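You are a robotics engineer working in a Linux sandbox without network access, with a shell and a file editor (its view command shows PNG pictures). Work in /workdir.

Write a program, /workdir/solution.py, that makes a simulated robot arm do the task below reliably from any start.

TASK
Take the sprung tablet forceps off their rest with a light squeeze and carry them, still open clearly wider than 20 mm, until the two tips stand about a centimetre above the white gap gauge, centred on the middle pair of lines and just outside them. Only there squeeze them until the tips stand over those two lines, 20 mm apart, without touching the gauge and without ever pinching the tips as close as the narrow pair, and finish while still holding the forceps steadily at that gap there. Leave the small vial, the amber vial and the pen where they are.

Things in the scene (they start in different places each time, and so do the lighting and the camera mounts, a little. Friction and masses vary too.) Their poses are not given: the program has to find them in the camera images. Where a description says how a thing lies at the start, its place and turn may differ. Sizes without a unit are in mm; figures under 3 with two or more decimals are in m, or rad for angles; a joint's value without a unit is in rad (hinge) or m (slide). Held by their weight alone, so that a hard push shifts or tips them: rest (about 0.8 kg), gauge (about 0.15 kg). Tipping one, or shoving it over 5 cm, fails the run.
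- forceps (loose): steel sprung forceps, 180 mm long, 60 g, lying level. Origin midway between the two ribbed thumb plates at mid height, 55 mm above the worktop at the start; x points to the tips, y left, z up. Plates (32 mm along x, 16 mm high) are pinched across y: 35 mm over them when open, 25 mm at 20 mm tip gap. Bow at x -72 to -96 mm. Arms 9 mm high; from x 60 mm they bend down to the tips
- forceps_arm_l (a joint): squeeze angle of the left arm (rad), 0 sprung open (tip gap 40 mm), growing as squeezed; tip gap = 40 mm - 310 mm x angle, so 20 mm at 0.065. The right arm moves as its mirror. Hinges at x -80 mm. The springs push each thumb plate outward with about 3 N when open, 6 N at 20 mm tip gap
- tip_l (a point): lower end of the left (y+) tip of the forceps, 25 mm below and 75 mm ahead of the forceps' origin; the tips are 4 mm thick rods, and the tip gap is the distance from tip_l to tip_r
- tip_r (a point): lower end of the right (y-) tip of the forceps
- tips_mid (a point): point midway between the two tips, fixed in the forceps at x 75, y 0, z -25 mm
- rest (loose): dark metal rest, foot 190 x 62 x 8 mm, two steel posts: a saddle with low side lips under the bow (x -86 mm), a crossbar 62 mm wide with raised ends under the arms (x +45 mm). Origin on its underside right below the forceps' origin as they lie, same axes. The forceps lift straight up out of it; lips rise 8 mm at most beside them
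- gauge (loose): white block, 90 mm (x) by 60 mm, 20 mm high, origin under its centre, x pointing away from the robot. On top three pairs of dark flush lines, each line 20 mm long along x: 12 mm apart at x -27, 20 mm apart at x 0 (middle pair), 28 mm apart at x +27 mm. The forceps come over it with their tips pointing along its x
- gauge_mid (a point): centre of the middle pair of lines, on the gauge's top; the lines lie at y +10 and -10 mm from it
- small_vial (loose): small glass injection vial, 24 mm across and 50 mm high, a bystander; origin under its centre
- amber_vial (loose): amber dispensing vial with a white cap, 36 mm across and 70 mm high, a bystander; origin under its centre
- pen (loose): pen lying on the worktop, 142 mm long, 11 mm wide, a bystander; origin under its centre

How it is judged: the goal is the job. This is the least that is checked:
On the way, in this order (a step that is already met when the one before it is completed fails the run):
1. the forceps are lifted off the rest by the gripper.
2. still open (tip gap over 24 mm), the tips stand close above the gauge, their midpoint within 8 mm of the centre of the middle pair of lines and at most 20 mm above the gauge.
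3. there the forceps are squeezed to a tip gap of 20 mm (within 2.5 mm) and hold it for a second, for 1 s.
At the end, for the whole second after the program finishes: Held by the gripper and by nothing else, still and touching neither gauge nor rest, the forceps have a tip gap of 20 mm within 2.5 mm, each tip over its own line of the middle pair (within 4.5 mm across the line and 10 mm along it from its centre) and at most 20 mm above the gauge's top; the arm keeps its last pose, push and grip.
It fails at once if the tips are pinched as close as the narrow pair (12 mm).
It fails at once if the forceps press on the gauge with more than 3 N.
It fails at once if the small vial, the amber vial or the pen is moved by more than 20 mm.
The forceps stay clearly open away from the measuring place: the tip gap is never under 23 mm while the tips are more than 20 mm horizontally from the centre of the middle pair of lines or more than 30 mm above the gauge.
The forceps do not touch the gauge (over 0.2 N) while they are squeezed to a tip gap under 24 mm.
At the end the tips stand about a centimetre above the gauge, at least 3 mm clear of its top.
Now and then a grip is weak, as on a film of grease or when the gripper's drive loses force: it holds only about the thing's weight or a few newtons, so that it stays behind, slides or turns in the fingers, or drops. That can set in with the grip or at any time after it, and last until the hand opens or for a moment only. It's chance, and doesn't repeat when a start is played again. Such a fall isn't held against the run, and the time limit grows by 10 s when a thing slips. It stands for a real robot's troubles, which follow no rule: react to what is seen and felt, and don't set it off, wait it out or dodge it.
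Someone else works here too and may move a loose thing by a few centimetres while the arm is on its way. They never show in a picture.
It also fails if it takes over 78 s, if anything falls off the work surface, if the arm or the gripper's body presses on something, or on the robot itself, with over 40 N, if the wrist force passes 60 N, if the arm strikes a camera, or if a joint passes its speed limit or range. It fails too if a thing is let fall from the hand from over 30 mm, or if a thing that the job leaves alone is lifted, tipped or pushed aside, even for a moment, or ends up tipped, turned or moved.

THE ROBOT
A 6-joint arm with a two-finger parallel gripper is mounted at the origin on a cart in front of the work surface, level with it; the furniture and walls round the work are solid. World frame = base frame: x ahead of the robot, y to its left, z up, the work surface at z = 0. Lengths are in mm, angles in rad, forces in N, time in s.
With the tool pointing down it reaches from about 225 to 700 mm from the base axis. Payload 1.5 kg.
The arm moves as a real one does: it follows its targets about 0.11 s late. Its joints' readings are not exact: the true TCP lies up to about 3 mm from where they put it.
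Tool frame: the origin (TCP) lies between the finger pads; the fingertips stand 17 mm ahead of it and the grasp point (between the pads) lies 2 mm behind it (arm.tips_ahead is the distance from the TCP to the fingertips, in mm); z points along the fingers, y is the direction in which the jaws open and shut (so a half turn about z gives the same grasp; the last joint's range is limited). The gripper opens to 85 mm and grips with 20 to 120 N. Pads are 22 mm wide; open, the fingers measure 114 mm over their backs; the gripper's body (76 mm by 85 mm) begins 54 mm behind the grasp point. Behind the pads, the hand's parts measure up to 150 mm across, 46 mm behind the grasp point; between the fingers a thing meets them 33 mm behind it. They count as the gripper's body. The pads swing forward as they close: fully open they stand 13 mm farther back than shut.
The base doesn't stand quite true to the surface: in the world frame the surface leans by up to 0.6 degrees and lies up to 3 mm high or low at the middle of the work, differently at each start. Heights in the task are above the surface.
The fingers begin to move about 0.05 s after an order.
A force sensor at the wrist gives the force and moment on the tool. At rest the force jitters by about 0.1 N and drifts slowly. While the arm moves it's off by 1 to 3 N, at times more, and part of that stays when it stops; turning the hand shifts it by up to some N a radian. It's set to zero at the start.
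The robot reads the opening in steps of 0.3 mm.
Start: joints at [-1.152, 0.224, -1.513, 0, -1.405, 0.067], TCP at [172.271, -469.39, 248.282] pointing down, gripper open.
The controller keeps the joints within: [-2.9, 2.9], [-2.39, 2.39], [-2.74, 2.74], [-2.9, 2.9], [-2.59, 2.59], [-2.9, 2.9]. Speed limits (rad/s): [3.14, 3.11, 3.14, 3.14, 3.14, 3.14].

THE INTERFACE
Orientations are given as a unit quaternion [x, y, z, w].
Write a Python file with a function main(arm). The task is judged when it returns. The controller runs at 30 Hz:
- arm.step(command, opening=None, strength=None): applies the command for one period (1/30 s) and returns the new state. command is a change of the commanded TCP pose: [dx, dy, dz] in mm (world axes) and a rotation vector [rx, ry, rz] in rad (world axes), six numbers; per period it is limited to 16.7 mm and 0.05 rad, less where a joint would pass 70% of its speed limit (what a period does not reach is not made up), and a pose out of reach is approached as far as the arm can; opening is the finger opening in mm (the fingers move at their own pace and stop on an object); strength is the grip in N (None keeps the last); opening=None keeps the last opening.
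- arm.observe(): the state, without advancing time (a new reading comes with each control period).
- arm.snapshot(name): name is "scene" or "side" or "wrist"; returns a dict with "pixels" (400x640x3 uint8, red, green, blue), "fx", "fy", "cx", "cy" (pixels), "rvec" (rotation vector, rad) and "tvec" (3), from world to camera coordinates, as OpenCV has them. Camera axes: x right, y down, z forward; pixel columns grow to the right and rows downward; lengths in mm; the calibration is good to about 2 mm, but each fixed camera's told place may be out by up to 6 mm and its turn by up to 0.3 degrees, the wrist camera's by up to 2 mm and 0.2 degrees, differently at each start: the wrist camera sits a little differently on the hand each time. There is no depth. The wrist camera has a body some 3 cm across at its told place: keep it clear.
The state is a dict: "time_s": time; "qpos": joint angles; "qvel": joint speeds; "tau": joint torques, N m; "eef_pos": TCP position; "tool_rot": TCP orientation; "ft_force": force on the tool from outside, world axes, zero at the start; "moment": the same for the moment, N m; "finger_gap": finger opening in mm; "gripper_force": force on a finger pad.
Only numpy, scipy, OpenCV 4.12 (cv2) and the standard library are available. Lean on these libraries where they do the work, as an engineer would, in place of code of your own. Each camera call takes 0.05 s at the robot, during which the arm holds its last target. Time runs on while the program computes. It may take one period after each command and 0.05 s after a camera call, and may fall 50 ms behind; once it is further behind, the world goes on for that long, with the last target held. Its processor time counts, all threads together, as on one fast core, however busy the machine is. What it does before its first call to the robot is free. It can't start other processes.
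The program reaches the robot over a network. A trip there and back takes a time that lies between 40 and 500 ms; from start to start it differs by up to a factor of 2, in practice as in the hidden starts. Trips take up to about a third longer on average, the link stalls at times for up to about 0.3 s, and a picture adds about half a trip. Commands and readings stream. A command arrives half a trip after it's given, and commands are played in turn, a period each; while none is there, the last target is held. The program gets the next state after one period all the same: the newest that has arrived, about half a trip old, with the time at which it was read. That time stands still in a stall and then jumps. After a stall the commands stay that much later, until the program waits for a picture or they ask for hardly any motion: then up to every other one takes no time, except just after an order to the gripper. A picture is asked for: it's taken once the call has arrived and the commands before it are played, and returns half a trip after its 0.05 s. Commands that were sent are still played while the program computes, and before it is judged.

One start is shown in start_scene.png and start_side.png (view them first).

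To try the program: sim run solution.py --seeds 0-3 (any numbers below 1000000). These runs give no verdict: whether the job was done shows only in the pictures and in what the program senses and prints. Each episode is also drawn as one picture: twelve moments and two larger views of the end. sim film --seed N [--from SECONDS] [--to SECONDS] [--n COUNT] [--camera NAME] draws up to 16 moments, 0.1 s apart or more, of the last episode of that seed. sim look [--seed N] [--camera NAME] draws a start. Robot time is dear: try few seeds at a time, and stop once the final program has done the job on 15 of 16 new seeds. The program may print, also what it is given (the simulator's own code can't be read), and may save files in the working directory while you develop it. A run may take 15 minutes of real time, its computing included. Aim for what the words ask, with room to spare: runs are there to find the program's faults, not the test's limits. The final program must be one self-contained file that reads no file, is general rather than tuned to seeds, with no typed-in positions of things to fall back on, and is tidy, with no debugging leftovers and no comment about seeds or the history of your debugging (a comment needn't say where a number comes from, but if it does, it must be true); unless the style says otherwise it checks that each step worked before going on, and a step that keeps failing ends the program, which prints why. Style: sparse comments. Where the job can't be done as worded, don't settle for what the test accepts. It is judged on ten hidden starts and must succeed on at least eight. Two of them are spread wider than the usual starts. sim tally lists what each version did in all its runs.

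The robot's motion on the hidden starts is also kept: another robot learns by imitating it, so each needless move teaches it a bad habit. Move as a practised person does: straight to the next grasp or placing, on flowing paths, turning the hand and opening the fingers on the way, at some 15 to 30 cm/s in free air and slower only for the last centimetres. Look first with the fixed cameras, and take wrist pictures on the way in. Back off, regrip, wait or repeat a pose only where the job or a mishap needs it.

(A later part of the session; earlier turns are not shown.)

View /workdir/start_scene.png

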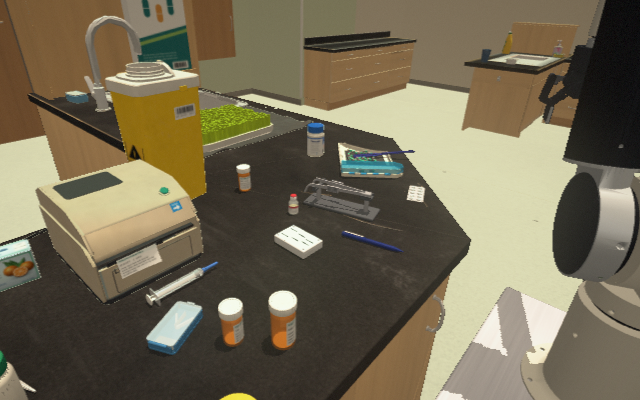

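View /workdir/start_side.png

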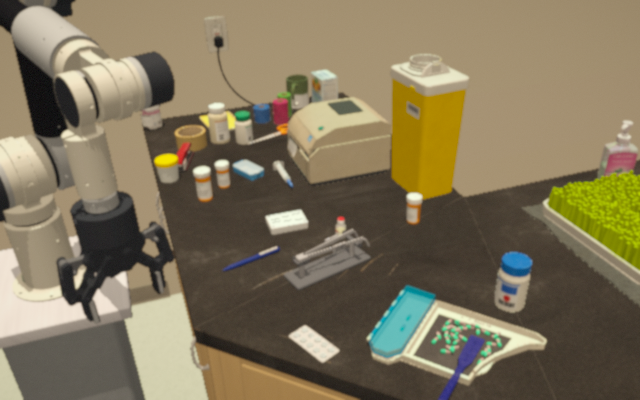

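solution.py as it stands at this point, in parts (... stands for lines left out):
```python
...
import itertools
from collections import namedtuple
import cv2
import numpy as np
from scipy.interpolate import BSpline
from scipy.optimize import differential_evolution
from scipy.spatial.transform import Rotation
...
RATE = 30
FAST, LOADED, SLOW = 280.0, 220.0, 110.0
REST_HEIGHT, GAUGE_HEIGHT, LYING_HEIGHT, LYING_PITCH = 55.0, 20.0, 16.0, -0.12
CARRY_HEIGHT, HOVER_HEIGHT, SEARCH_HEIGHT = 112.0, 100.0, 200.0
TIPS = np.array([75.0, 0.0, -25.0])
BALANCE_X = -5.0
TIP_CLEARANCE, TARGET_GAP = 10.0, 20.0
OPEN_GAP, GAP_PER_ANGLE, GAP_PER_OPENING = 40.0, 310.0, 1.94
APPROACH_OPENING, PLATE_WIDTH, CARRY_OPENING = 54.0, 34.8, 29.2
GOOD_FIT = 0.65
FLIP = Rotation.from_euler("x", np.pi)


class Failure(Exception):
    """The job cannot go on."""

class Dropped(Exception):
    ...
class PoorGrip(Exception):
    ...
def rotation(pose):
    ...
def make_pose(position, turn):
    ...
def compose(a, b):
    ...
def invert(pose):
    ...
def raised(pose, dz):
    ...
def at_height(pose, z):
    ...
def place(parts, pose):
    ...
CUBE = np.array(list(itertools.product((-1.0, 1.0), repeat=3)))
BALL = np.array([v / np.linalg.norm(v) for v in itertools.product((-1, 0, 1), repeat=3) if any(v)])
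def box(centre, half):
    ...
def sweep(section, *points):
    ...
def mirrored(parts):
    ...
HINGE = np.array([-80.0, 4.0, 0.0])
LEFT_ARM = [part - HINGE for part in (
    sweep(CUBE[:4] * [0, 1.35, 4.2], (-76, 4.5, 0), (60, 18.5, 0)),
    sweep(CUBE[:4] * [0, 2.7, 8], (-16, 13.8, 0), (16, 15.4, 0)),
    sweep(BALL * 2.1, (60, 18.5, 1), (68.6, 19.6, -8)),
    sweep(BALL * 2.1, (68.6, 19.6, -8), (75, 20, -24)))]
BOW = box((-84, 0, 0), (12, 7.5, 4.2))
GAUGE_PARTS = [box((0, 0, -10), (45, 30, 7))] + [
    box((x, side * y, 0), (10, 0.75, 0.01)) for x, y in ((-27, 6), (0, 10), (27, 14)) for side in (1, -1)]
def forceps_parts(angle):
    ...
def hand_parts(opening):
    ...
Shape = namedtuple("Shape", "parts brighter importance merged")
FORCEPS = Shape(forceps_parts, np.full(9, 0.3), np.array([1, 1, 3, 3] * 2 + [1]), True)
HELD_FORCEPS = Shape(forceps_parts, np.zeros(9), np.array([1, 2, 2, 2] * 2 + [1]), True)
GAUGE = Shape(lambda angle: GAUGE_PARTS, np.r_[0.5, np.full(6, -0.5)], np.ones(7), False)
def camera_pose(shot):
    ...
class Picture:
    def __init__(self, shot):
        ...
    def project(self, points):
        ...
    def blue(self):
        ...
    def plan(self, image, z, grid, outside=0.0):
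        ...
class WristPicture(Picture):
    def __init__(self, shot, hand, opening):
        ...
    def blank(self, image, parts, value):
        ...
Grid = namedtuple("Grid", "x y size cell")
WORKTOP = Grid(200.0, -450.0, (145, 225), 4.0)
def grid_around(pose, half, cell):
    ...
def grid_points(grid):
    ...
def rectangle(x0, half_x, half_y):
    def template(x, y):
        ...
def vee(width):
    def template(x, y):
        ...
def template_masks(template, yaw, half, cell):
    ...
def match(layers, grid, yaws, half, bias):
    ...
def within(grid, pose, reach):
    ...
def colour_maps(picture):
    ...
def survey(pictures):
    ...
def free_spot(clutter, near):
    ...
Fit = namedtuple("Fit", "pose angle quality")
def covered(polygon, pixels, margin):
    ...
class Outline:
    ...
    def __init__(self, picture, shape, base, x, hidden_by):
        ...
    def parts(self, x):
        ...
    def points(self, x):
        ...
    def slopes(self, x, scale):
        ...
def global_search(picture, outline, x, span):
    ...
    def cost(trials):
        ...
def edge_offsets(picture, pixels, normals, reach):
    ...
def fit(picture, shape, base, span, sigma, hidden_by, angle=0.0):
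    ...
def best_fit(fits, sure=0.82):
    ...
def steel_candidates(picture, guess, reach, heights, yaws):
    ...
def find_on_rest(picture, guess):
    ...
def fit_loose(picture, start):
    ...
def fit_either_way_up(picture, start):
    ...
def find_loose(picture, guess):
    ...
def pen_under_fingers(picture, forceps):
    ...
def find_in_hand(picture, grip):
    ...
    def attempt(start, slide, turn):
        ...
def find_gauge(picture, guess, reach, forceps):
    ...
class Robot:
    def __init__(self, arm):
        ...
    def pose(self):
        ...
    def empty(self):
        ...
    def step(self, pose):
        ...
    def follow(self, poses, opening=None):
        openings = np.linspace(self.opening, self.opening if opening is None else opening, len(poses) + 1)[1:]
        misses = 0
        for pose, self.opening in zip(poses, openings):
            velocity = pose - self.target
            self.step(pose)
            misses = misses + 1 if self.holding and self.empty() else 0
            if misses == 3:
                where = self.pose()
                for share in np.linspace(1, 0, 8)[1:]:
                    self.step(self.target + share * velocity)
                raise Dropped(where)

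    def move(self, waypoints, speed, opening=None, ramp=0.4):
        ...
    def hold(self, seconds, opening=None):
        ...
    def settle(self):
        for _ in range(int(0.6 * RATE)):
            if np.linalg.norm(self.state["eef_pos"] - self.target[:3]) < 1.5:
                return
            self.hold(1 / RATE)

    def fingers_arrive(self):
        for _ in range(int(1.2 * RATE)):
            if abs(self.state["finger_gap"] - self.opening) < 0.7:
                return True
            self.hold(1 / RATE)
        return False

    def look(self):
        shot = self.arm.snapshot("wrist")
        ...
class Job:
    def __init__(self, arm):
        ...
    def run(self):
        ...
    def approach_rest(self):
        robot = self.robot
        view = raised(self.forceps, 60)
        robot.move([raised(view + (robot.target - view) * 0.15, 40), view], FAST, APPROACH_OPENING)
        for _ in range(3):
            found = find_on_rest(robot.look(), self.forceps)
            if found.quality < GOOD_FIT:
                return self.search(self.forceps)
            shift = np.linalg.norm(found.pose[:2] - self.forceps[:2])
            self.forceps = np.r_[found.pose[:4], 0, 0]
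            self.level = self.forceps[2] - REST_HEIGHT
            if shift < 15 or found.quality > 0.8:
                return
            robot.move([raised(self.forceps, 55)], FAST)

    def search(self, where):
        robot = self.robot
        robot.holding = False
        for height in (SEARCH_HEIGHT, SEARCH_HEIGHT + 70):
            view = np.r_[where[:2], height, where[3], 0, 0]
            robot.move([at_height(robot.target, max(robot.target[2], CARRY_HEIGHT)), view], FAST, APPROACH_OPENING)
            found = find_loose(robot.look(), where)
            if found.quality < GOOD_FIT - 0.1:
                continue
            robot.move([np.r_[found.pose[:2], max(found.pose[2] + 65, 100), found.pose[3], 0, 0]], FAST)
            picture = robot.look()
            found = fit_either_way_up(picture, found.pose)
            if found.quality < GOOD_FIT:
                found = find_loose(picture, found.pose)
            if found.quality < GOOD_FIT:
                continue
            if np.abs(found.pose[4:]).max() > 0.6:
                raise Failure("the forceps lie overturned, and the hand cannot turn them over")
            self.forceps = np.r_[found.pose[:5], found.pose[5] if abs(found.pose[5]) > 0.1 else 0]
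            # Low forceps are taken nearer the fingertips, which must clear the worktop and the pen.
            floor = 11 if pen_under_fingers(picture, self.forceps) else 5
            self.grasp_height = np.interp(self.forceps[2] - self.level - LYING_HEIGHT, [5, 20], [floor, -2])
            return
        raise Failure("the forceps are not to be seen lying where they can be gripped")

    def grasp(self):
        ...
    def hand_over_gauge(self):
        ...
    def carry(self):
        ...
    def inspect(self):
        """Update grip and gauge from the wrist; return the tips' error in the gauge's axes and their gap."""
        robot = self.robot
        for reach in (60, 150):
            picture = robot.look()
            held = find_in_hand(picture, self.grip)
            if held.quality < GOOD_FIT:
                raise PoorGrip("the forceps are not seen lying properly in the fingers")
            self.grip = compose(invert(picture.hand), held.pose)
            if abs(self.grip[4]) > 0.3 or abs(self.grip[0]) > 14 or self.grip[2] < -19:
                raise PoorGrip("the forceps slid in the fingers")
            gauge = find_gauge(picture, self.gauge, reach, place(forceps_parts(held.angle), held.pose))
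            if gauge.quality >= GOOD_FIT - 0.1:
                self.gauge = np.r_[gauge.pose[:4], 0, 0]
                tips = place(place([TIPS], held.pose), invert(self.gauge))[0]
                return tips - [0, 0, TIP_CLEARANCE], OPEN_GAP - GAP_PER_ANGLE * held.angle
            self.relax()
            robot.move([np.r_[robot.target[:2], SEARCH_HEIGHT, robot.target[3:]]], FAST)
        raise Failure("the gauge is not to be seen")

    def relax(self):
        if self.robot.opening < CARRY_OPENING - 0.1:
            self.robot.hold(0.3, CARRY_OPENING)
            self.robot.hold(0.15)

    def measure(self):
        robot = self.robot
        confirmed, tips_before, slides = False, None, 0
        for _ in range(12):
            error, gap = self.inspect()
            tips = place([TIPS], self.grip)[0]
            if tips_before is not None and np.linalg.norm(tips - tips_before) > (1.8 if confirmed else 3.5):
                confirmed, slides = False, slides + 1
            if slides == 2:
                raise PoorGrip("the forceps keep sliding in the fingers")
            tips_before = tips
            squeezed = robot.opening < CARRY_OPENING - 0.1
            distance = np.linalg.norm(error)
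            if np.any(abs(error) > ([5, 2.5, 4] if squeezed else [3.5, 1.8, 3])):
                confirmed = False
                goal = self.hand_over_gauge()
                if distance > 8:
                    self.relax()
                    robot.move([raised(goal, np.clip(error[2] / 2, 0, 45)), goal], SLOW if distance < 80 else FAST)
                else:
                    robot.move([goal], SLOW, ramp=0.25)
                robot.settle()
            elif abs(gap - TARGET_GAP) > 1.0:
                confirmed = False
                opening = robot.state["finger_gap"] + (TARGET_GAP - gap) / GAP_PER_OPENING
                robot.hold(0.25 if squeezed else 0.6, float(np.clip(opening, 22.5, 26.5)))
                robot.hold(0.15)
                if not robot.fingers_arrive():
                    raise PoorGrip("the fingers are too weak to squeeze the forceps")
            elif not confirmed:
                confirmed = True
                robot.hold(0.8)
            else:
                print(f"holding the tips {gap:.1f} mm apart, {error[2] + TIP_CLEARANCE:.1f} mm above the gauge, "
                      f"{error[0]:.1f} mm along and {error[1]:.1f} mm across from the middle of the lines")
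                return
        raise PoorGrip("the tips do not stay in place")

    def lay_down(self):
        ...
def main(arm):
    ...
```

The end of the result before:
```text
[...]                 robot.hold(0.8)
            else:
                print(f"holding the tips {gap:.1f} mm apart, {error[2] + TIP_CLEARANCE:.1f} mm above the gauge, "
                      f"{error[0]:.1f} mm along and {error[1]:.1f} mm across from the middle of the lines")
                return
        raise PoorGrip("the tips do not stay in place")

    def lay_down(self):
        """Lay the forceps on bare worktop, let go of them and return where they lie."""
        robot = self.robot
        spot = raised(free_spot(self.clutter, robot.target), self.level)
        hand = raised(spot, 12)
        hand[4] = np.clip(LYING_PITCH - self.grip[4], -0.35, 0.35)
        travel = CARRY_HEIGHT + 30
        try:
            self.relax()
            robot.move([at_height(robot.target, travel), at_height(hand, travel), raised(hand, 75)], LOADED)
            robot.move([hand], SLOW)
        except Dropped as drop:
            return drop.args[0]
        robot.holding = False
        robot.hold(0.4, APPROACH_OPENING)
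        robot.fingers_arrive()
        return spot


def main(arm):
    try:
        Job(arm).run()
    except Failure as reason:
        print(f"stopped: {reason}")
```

```bash
cd /workdir; python3 - <<'E'
s=open('solution.py').read()
def rep(a,b,n=1):
    global s
    assert s.count(a)==n,a
    s=s.replace(a,b)
rep("GOOD_FIT = 0.65","FAIR_FIT, GOOD_FIT = 0.55, 0.65")
rep("GOOD_FIT - 0.1","FAIR_FIT",2)
rep('''            if found.quality < GOOD_FIT:
                return self.search''','''            if found.quality < FAIR_FIT:
                return self.search''')
rep("if shift < 15 or found.quality > 0.8:","if shift < 20 or found.quality > 0.8:")
rep('''        for pose, self.opening in zip(poses, openings):
            velocity = pose - self.target
''','''        for pose, width in zip(poses, openings):
            velocity, self.opening = pose - self.target, width
''')
rep('''                return
            self.hold(1 / RATE)

    def fingers_arrive''','''                return
            self.hold(1 / RATE)
        if np.linalg.norm(self.state["eef_pos"] - self.target[:3]) > 6 and np.abs(self.state["qvel"]).max() < 0.01:
            self.target = self.pose()  # the target was out of reach

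    def fingers_arrive''')
rep('''view], FAST, APPROACH_OPENING)
            found = find_loose''','''view], FAST, APPROACH_OPENING)
            robot.settle()
            found = find_loose''')
rep('''robot.target[3:]]], FAST)
''','''robot.target[3:]]], FAST)
            robot.settle()
''')
rep("    def relax(self):\n        if self.robot.opening < CARRY_OPENING - 0.1:","    def squeezed(self):\n        return self.robot.opening < CARRY_OPENING - 0.1\n\n    def relax(self):\n        if self.squeezed():")
rep("            squeezed = robot.opening < CARRY_OPENING - 0.1\n","            squeezed = self.squeezed()\n")
rep('''    def measure(self):
''','''    def measure(self):
        """Bring the open tips over the lines, squeeze, and see twice that gap and place hold."""
''')
open('solution.py','w').write(s)
E
awk 'length>120' solution.py; sed -n 1,40p solution.py; sim run solution.py --seeds 100-107 | grep -v "printed:"
```

```text
"""Take the sprung forceps off their rest and hold them at a 20 mm tip gap over the gauge.

A pose is [x, y, z, yaw, pitch, roll] in mm and rad. The hand's frame is the tool frame turned
so that z points up, which makes it parallel to the forceps it holds, camera over the tips.
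"""
import itertools
from collections import namedtuple

import cv2
import numpy as np
from scipy.interpolate import BSpline
from scipy.optimize import differential_evolution
from scipy.spatial.transform import Rotation

cv2.setNumThreads(1)

RATE = 30
FAST, LOADED, SLOW = 280.0, 220.0, 110.0
REST_HEIGHT, GAUGE_HEIGHT, LYING_HEIGHT, LYING_PITCH = 55.0, 20.0, 16.0, -0.12
CARRY_HEIGHT, HOVER_HEIGHT, SEARCH_HEIGHT = 112.0, 100.0, 200.0
TIPS = np.array([75.0, 0.0, -25.0])
BALANCE_X = -5.0
TIP_CLEARANCE, TARGET_GAP = 10.0, 20.0
OPEN_GAP, GAP_PER_ANGLE, GAP_PER_OPENING = 40.0, 310.0, 1.94
APPROACH_OPENING, PLATE_WIDTH, CARRY_OPENING = 54.0, 34.8, 29.2
FAIR_FIT, GOOD_FIT = 0.55, 0.65
FLIP = Rotation.from_euler("x", np.pi)


class Failure(Exception):
    """The job cannot go on."""


class Dropped(Exception):
    """The forceps are no longer between the fingers."""


class PoorGrip(Exception):
    """The forceps are still held, but need a new grip."""

seed 100: ran (13.55 s, 1.32 s of it while the program computed)
  peaks (forces smoothed over 0.04 s; joint_speed as a share of its limit): {'wrist_N': 1.57, 'joint_speed': 0.25}
    holding the tips 20.0 mm apart, 9.9 mm above the gauge, -0.7 mm along and 0.0 mm across from the middle of the lines
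seed 101: ran (13.85 s, 1.13 s of it while the program computed)
  peaks (forces smoothed over 0.04 s; joint_speed as a share of its limit): {'wrist_N': 1.54, 'joint_speed': 0.26}
    holding the tips 20.3 mm apart, 11.1 mm above the gauge, -0.0 mm along and -0.3 mm across from the middle of the lines
seed 102: ran (14.92 s, 1.51 s of it while the program computed)
  peaks (forces smoothed over 0.04 s; joint_speed as a share of its limit): {'wrist_N': 1.74, 'joint_speed': 0.2}; upsets: ['gauge was moved 26 mm at 4.3 s']
    holding the tips 20.1 mm apart, 9.9 mm above the gauge, -1.0 mm along and -0.3 mm across from the middle of the lines
seed 103: ran (13.62 s, 1.33 s of it while the program computed)
  peaks (forces smoothed over 0.04 s; joint_speed as a share of its limit): {'wrist_N': 2.19, 'joint_speed': 0.25}; upsets: ['gauge was moved 18 mm at 2.9 s']
    holding the tips 20.1 mm apart, 11.1 mm above the gauge, -0.7 mm along and -1.1 mm across from the middle of the lines
seed 104: ran (13.77 s, 1.12 s of it while the program computed)
  peaks (forces smoothed over 0.04 s; joint_speed as a share of its limit): {'wrist_N': 2.11, 'joint_speed': 0.2}
    holding the tips 20.2 mm apart, 10.7 mm above the gauge, -0.1 mm along and -0.4 mm across from the middle of the lines
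seed 105: ran (14.59 s, 1.27 s of it while the program computed)
  peaks (forces smoothed over 0.04 s; joint_speed as a share of its limit): {'wrist_N': 1.8, 'joint_speed': 0.21}; upsets: ['gauge was moved 29 mm at 7.5 s']
    holding the tips 20.0 mm apart, 11.5 mm above the gauge, 0.1 mm along and -1.1 mm across from the middle of the lines
seed 106: ran (12.93 s, 1.31 s of it while the program computed)
  peaks (forces smoothed over 0.04 s; joint_speed as a share of its limit): {'wrist_N': 2.39, 'joint_speed': 0.16}
    holding the tips 20.2 mm apart, 10.3 mm above the gauge, -0.1 mm along and -0.3 mm across from the middle of the lines
seed 107: ran (13.47 s, 1.07 s of it while the program computed)
  peaks (forces smoothed over 0.04 s; joint_speed as a share of its limit): {'wrist_N': 1.86, 'joint_speed': 0.23}
    holding the tips 20.2 mm apart, 11.1 mm above the gauge, -0.5 mm along and -0.4 mm across from the middle of the lines
seed 100 drawn, picture: /workdir/pics/film_49_100.png
seed 101 drawn, picture: /workdir/pics/film_49_101.png
seed 102 drawn, picture: /workdir/pics/film_49_102.png
seed 103 drawn, picture: /workdir/pics/film_49_103.png
seed 104 drawn, picture: /workdir/pics/film_49_104.png
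seed 105 drawn, picture: /workdir/pics/film_49_105.png
seed 106 drawn, picture: /workdir/pics/film_49_106.png
seed 107 drawn, picture: /workdir/pics/film_49_107.png
8 run
```

```bash
cd /workdir; sim run solution.py --seeds 108-115 | grep -v "printed:\|drawn"; python3 -c "
import cv2,glob,numpy as np
im=[cv2.imread(glob.glob(f'pics/film_*_{s}.png')[0])[675:,100:450] for s in range(100,116)]
cv2.imwrite('m.png',np.vstack([np.hstack([i[:300] for i in im[k:k+4]]) for k in range(0,16,4)]))"
```

View /workdir/m.png

```text
seed 108: ran (13.63 s, 1.36 s of it while the program computed)
  peaks (forces smoothed over 0.04 s; joint_speed as a share of its limit): {'wrist_N': 2.41, 'joint_speed': 0.18}; upsets: ['gauge was moved 27 mm at 2.0 s']
    holding the tips 20.3 mm apart, 10.4 mm above the gauge, -0.8 mm along and -0.1 mm across from the middle of the lines
seed 109: ran (13.9 s, 1.1 s of it while the program computed)
  peaks (forces smoothed over 0.04 s; joint_speed as a share of its limit): {'wrist_N': 2.33, 'joint_speed': 0.16}
    holding the tips 20.1 mm apart, 11.5 mm above the gauge, 0.1 mm along and -1.1 mm across from the middle of the lines
seed 110: ran (12.37 s, 1.3 s of it while the program computed)
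  peaks (forces smoothed over 0.04 s; joint_speed as a share of its limit): {'wrist_N': 1.67, 'joint_speed': 0.15}
    holding the tips 20.1 mm apart, 11.3 mm above the gauge, -0.2 mm along and -0.6 mm across from the middle of the lines
seed 111: ran (13.15 s, 1.13 s of it while the program computed)
  peaks (forces smoothed over 0.04 s; joint_speed as a share of its limit): {'wrist_N': 1.67, 'joint_speed': 0.19}
    holding the tips 20.1 mm apart, 11.5 mm above the gauge, -0.5 mm along and -0.4 mm across from the middle of the lines
seed 112: ran (13.99 s, 1.29 s of it while the program computed)
  peaks (forces smoothed over 0.04 s; joint_speed as a share of its limit): {'wrist_N': 1.79, 'joint_speed': 0.21}
    holding the tips 20.2 mm apart, 11.5 mm above the gauge, -0.3 mm along and -1.3 mm across from the middle of the lines
seed 113: ran (13.39 s, 1.09 s of it while the program computed)
  peaks (forces smoothed over 0.04 s; joint_speed as a share of its limit): {'wrist_N': 2.06, 'joint_speed': 0.19}
    holding the tips 20.1 mm apart, 10.9 mm above the gauge, -0.3 mm along and -0.9 mm across from the middle of the lines
seed 114: ran (13.07 s, 1.29 s of it while the program computed)
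  peaks (forces smoothed over 0.04 s; joint_speed as a share of its limit): {'wrist_N': 1.58, 'joint_speed': 0.28}
    holding the tips 20.0 mm apart, 10.1 mm above the gauge, -0.4 mm along and -0.6 mm across from the middle of the lines
seed 115: ran (12.64 s, 1.11 s of it while the program computed)
  peaks (forces smoothed over 0.04 s; joint_speed as a share of its limit): {'wrist_N': 1.7, 'joint_speed': 0.15}
    holding the tips 20.1 mm apart, 11.1 mm above the gauge, -0.4 mm along and -0.4 mm across from the middle of the lines
8 run
```

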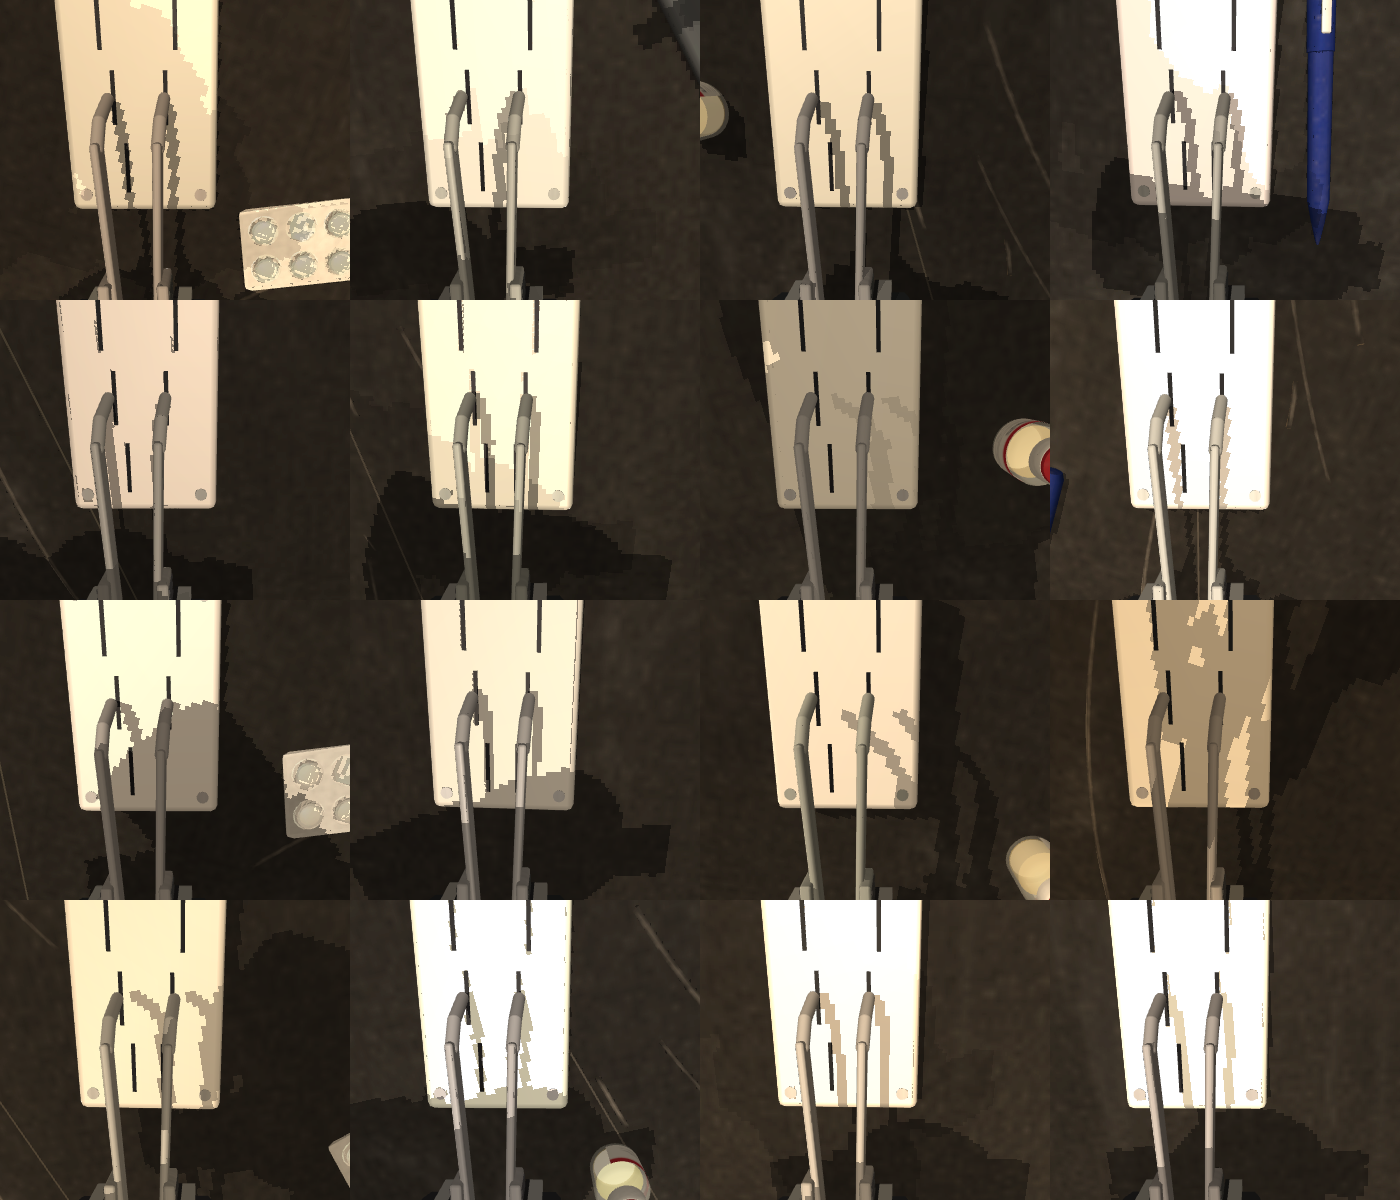

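```bash
cd /workdir; sim tally | tail -25; python3 -m py_compile solution.py; grep -n "#" solution.py
```

```bash
cd /workdir; cp pics/film_*_111.png m.png
```

View /workdir/m.png

```text
versions 1-2: 6 runs
version 3, probe3.py: 2 runs, on seeds 1-2; peak wrist force 12 N, highest fall 70 mm, largest shift of a thing to be left alone 0 mm
version 4, dev.py: 4 runs, on seeds 0-3; peak wrist force 12 N, highest fall 3 mm, largest shift of a thing to be left alone 0 mm
version 5, dev.py: 6 runs, on seeds 2-7; peak wrist force 2 N, highest fall 0 mm, largest shift of a thing to be left alone 0 mm
version 6, fA.py: 1 runs, on seeds 4; peak wrist force 2 N, highest fall 0 mm, largest shift of a thing to be left alone 0 mm
version 7, fB.py: 2 runs, on seeds 8-9; peak wrist force 51 N, highest fall 77 mm, largest shift of a thing to be left alone 205 mm
version 8, fC.py: 2 runs, on seeds 10-11; peak wrist force 2 N, highest fall 10 mm, largest shift of a thing to be left alone 0 mm
version 9, fD.py: 2 runs, on seeds 12-13; peak wrist force 2 N, highest fall 1 mm, largest shift of a thing to be left alone 0 mm
version 10, fE.py: 1 runs, on seeds 14; peak wrist force 2 N, highest fall 0 mm, largest shift of a thing to be left alone 0 mm
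version 11, fF.py: 1 runs, on seeds 15; peak wrist force 2 N, highest fall 4 mm, largest shift of a thing to be left alone 0 mm
version 12, fB.py: 3 runs, on seeds 16-18; peak wrist force 36 N, highest fall 77 mm, largest shift of a thing to be left alone 62 mm
version 13, dev.py: 11 runs, on seeds 15,20-29; peak wrist force 3 N, highest fall 4 mm, largest shift of a thing to be left alone 0 mm
version 14, solution.py as it stands: 16 runs, on seeds 100-115; peak wrist force 2 N, highest fall 0 mm, largest shift of a thing to be left alone 0 mm
42:# ---------------------------------------------------------------- geometry
115:# parts(angle) gives convex parts; per part, its expected contrast and its weight in a fit's quality.
122:# ---------------------------------------------------------------- pictures
159:        # Log brightness and two boosted colour ratios: the ratios keep their edges in shadow.
176:# ---------------------------------------------------------------- template search in plan views
280:# ---------------------------------------------------------------- model fitting in wrist pictures
323:        # Edges that run in a rare direction count for more: only they fix the place lengthwise.
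483:# ---------------------------------------------------------------- motion
521:        # Yaw is kept within half a turn of the arm's direction, the middle of the last joint's range.
541:            self.target = self.pose()  # the target was out of reach
558:# ---------------------------------------------------------------- the job
618:            # Low forceps are taken nearer the fingertips, which must clear the worktop and the pen.
630:            # The pads swing forward as they close; rising meanwhile keeps them from pressing down.
```

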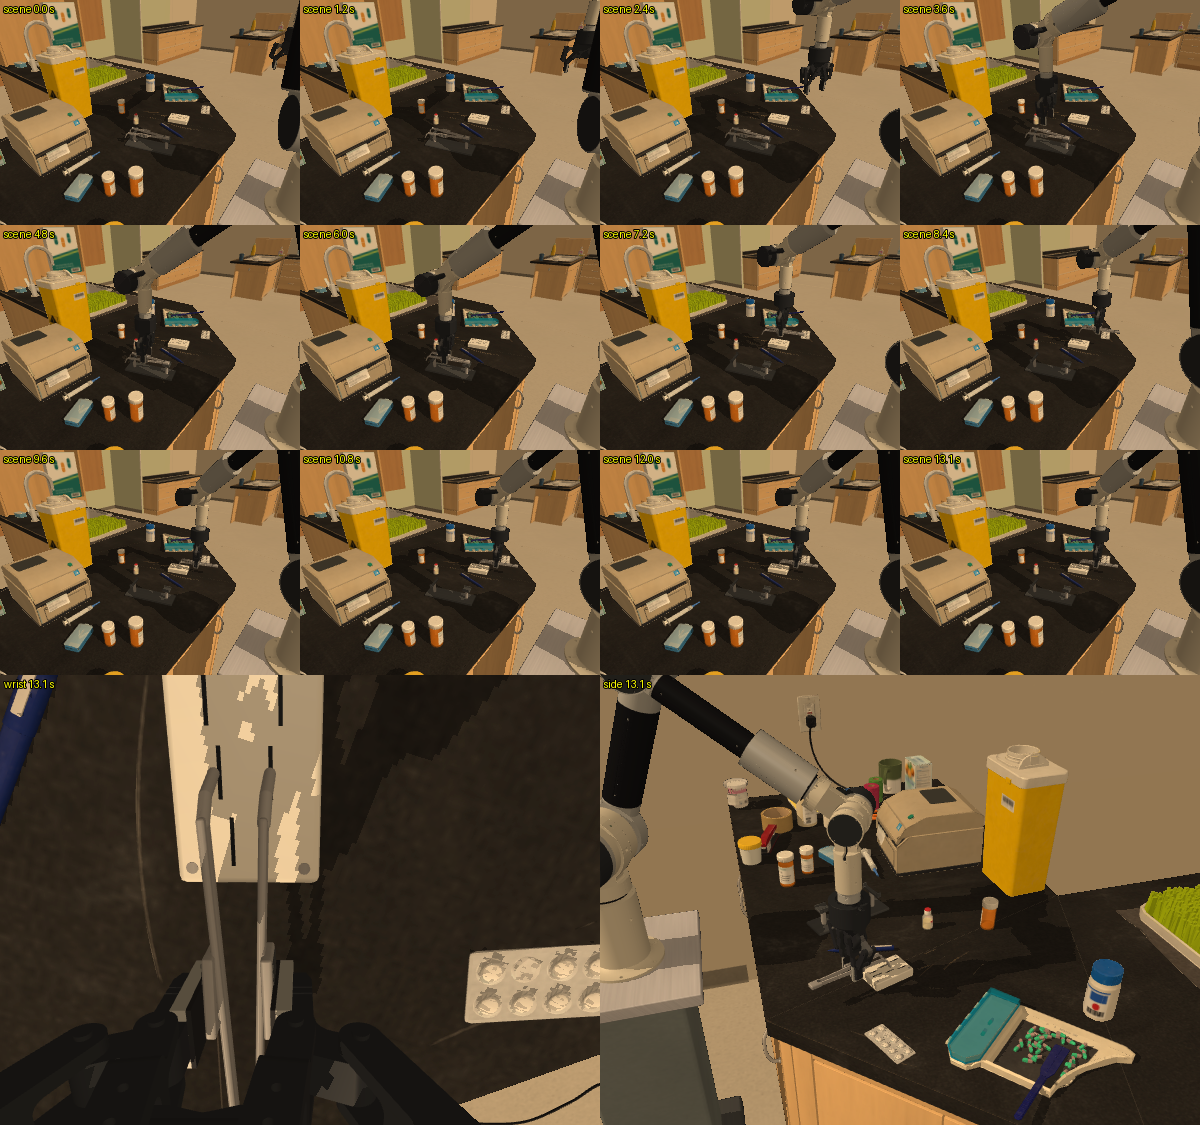

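```bash
cd /workdir; for s in 111 100; do for c in scene side; do sim look --seed $s --camera $c; done; done | tee o.txt; python3 -c "
import cv2,numpy as np
rows=[]
for l in open('o.txt'):
    im=cv2.imread(l.split()[-1]);f=im.astype('f4');t=(f.max(2)-f.min(2))/(f.max(2)+1)
    rows.append(np.hstack([im,np.dstack([(t<.2),(t<.25),(t<.3)]).astype('u1')*255]))
cv2.imwrite('m.png',np.vstack(rows))"
```

View /workdir/m.png

```text
picture: /workdir/pics/look_8.png
picture: /workdir/pics/look_9.png
picture: /workdir/pics/look_10.png
picture: /workdir/pics/look_11.png
```

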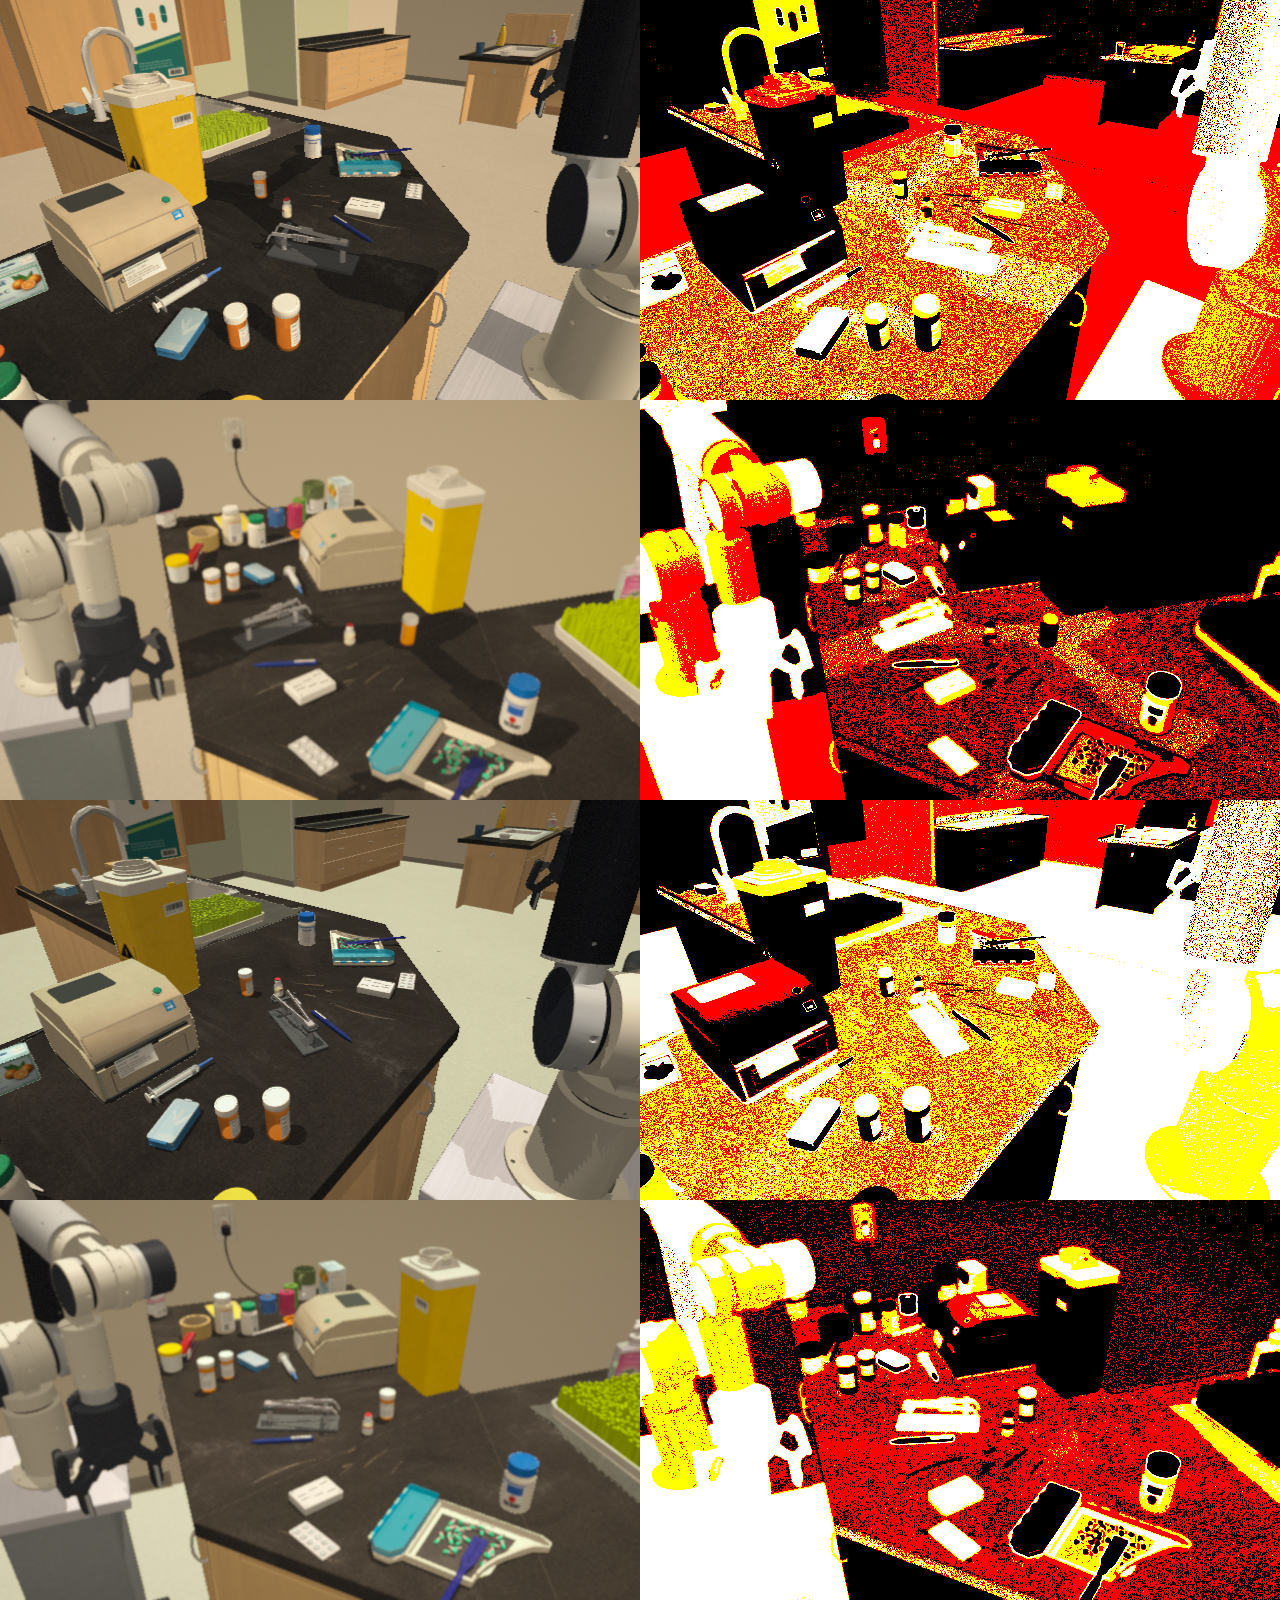

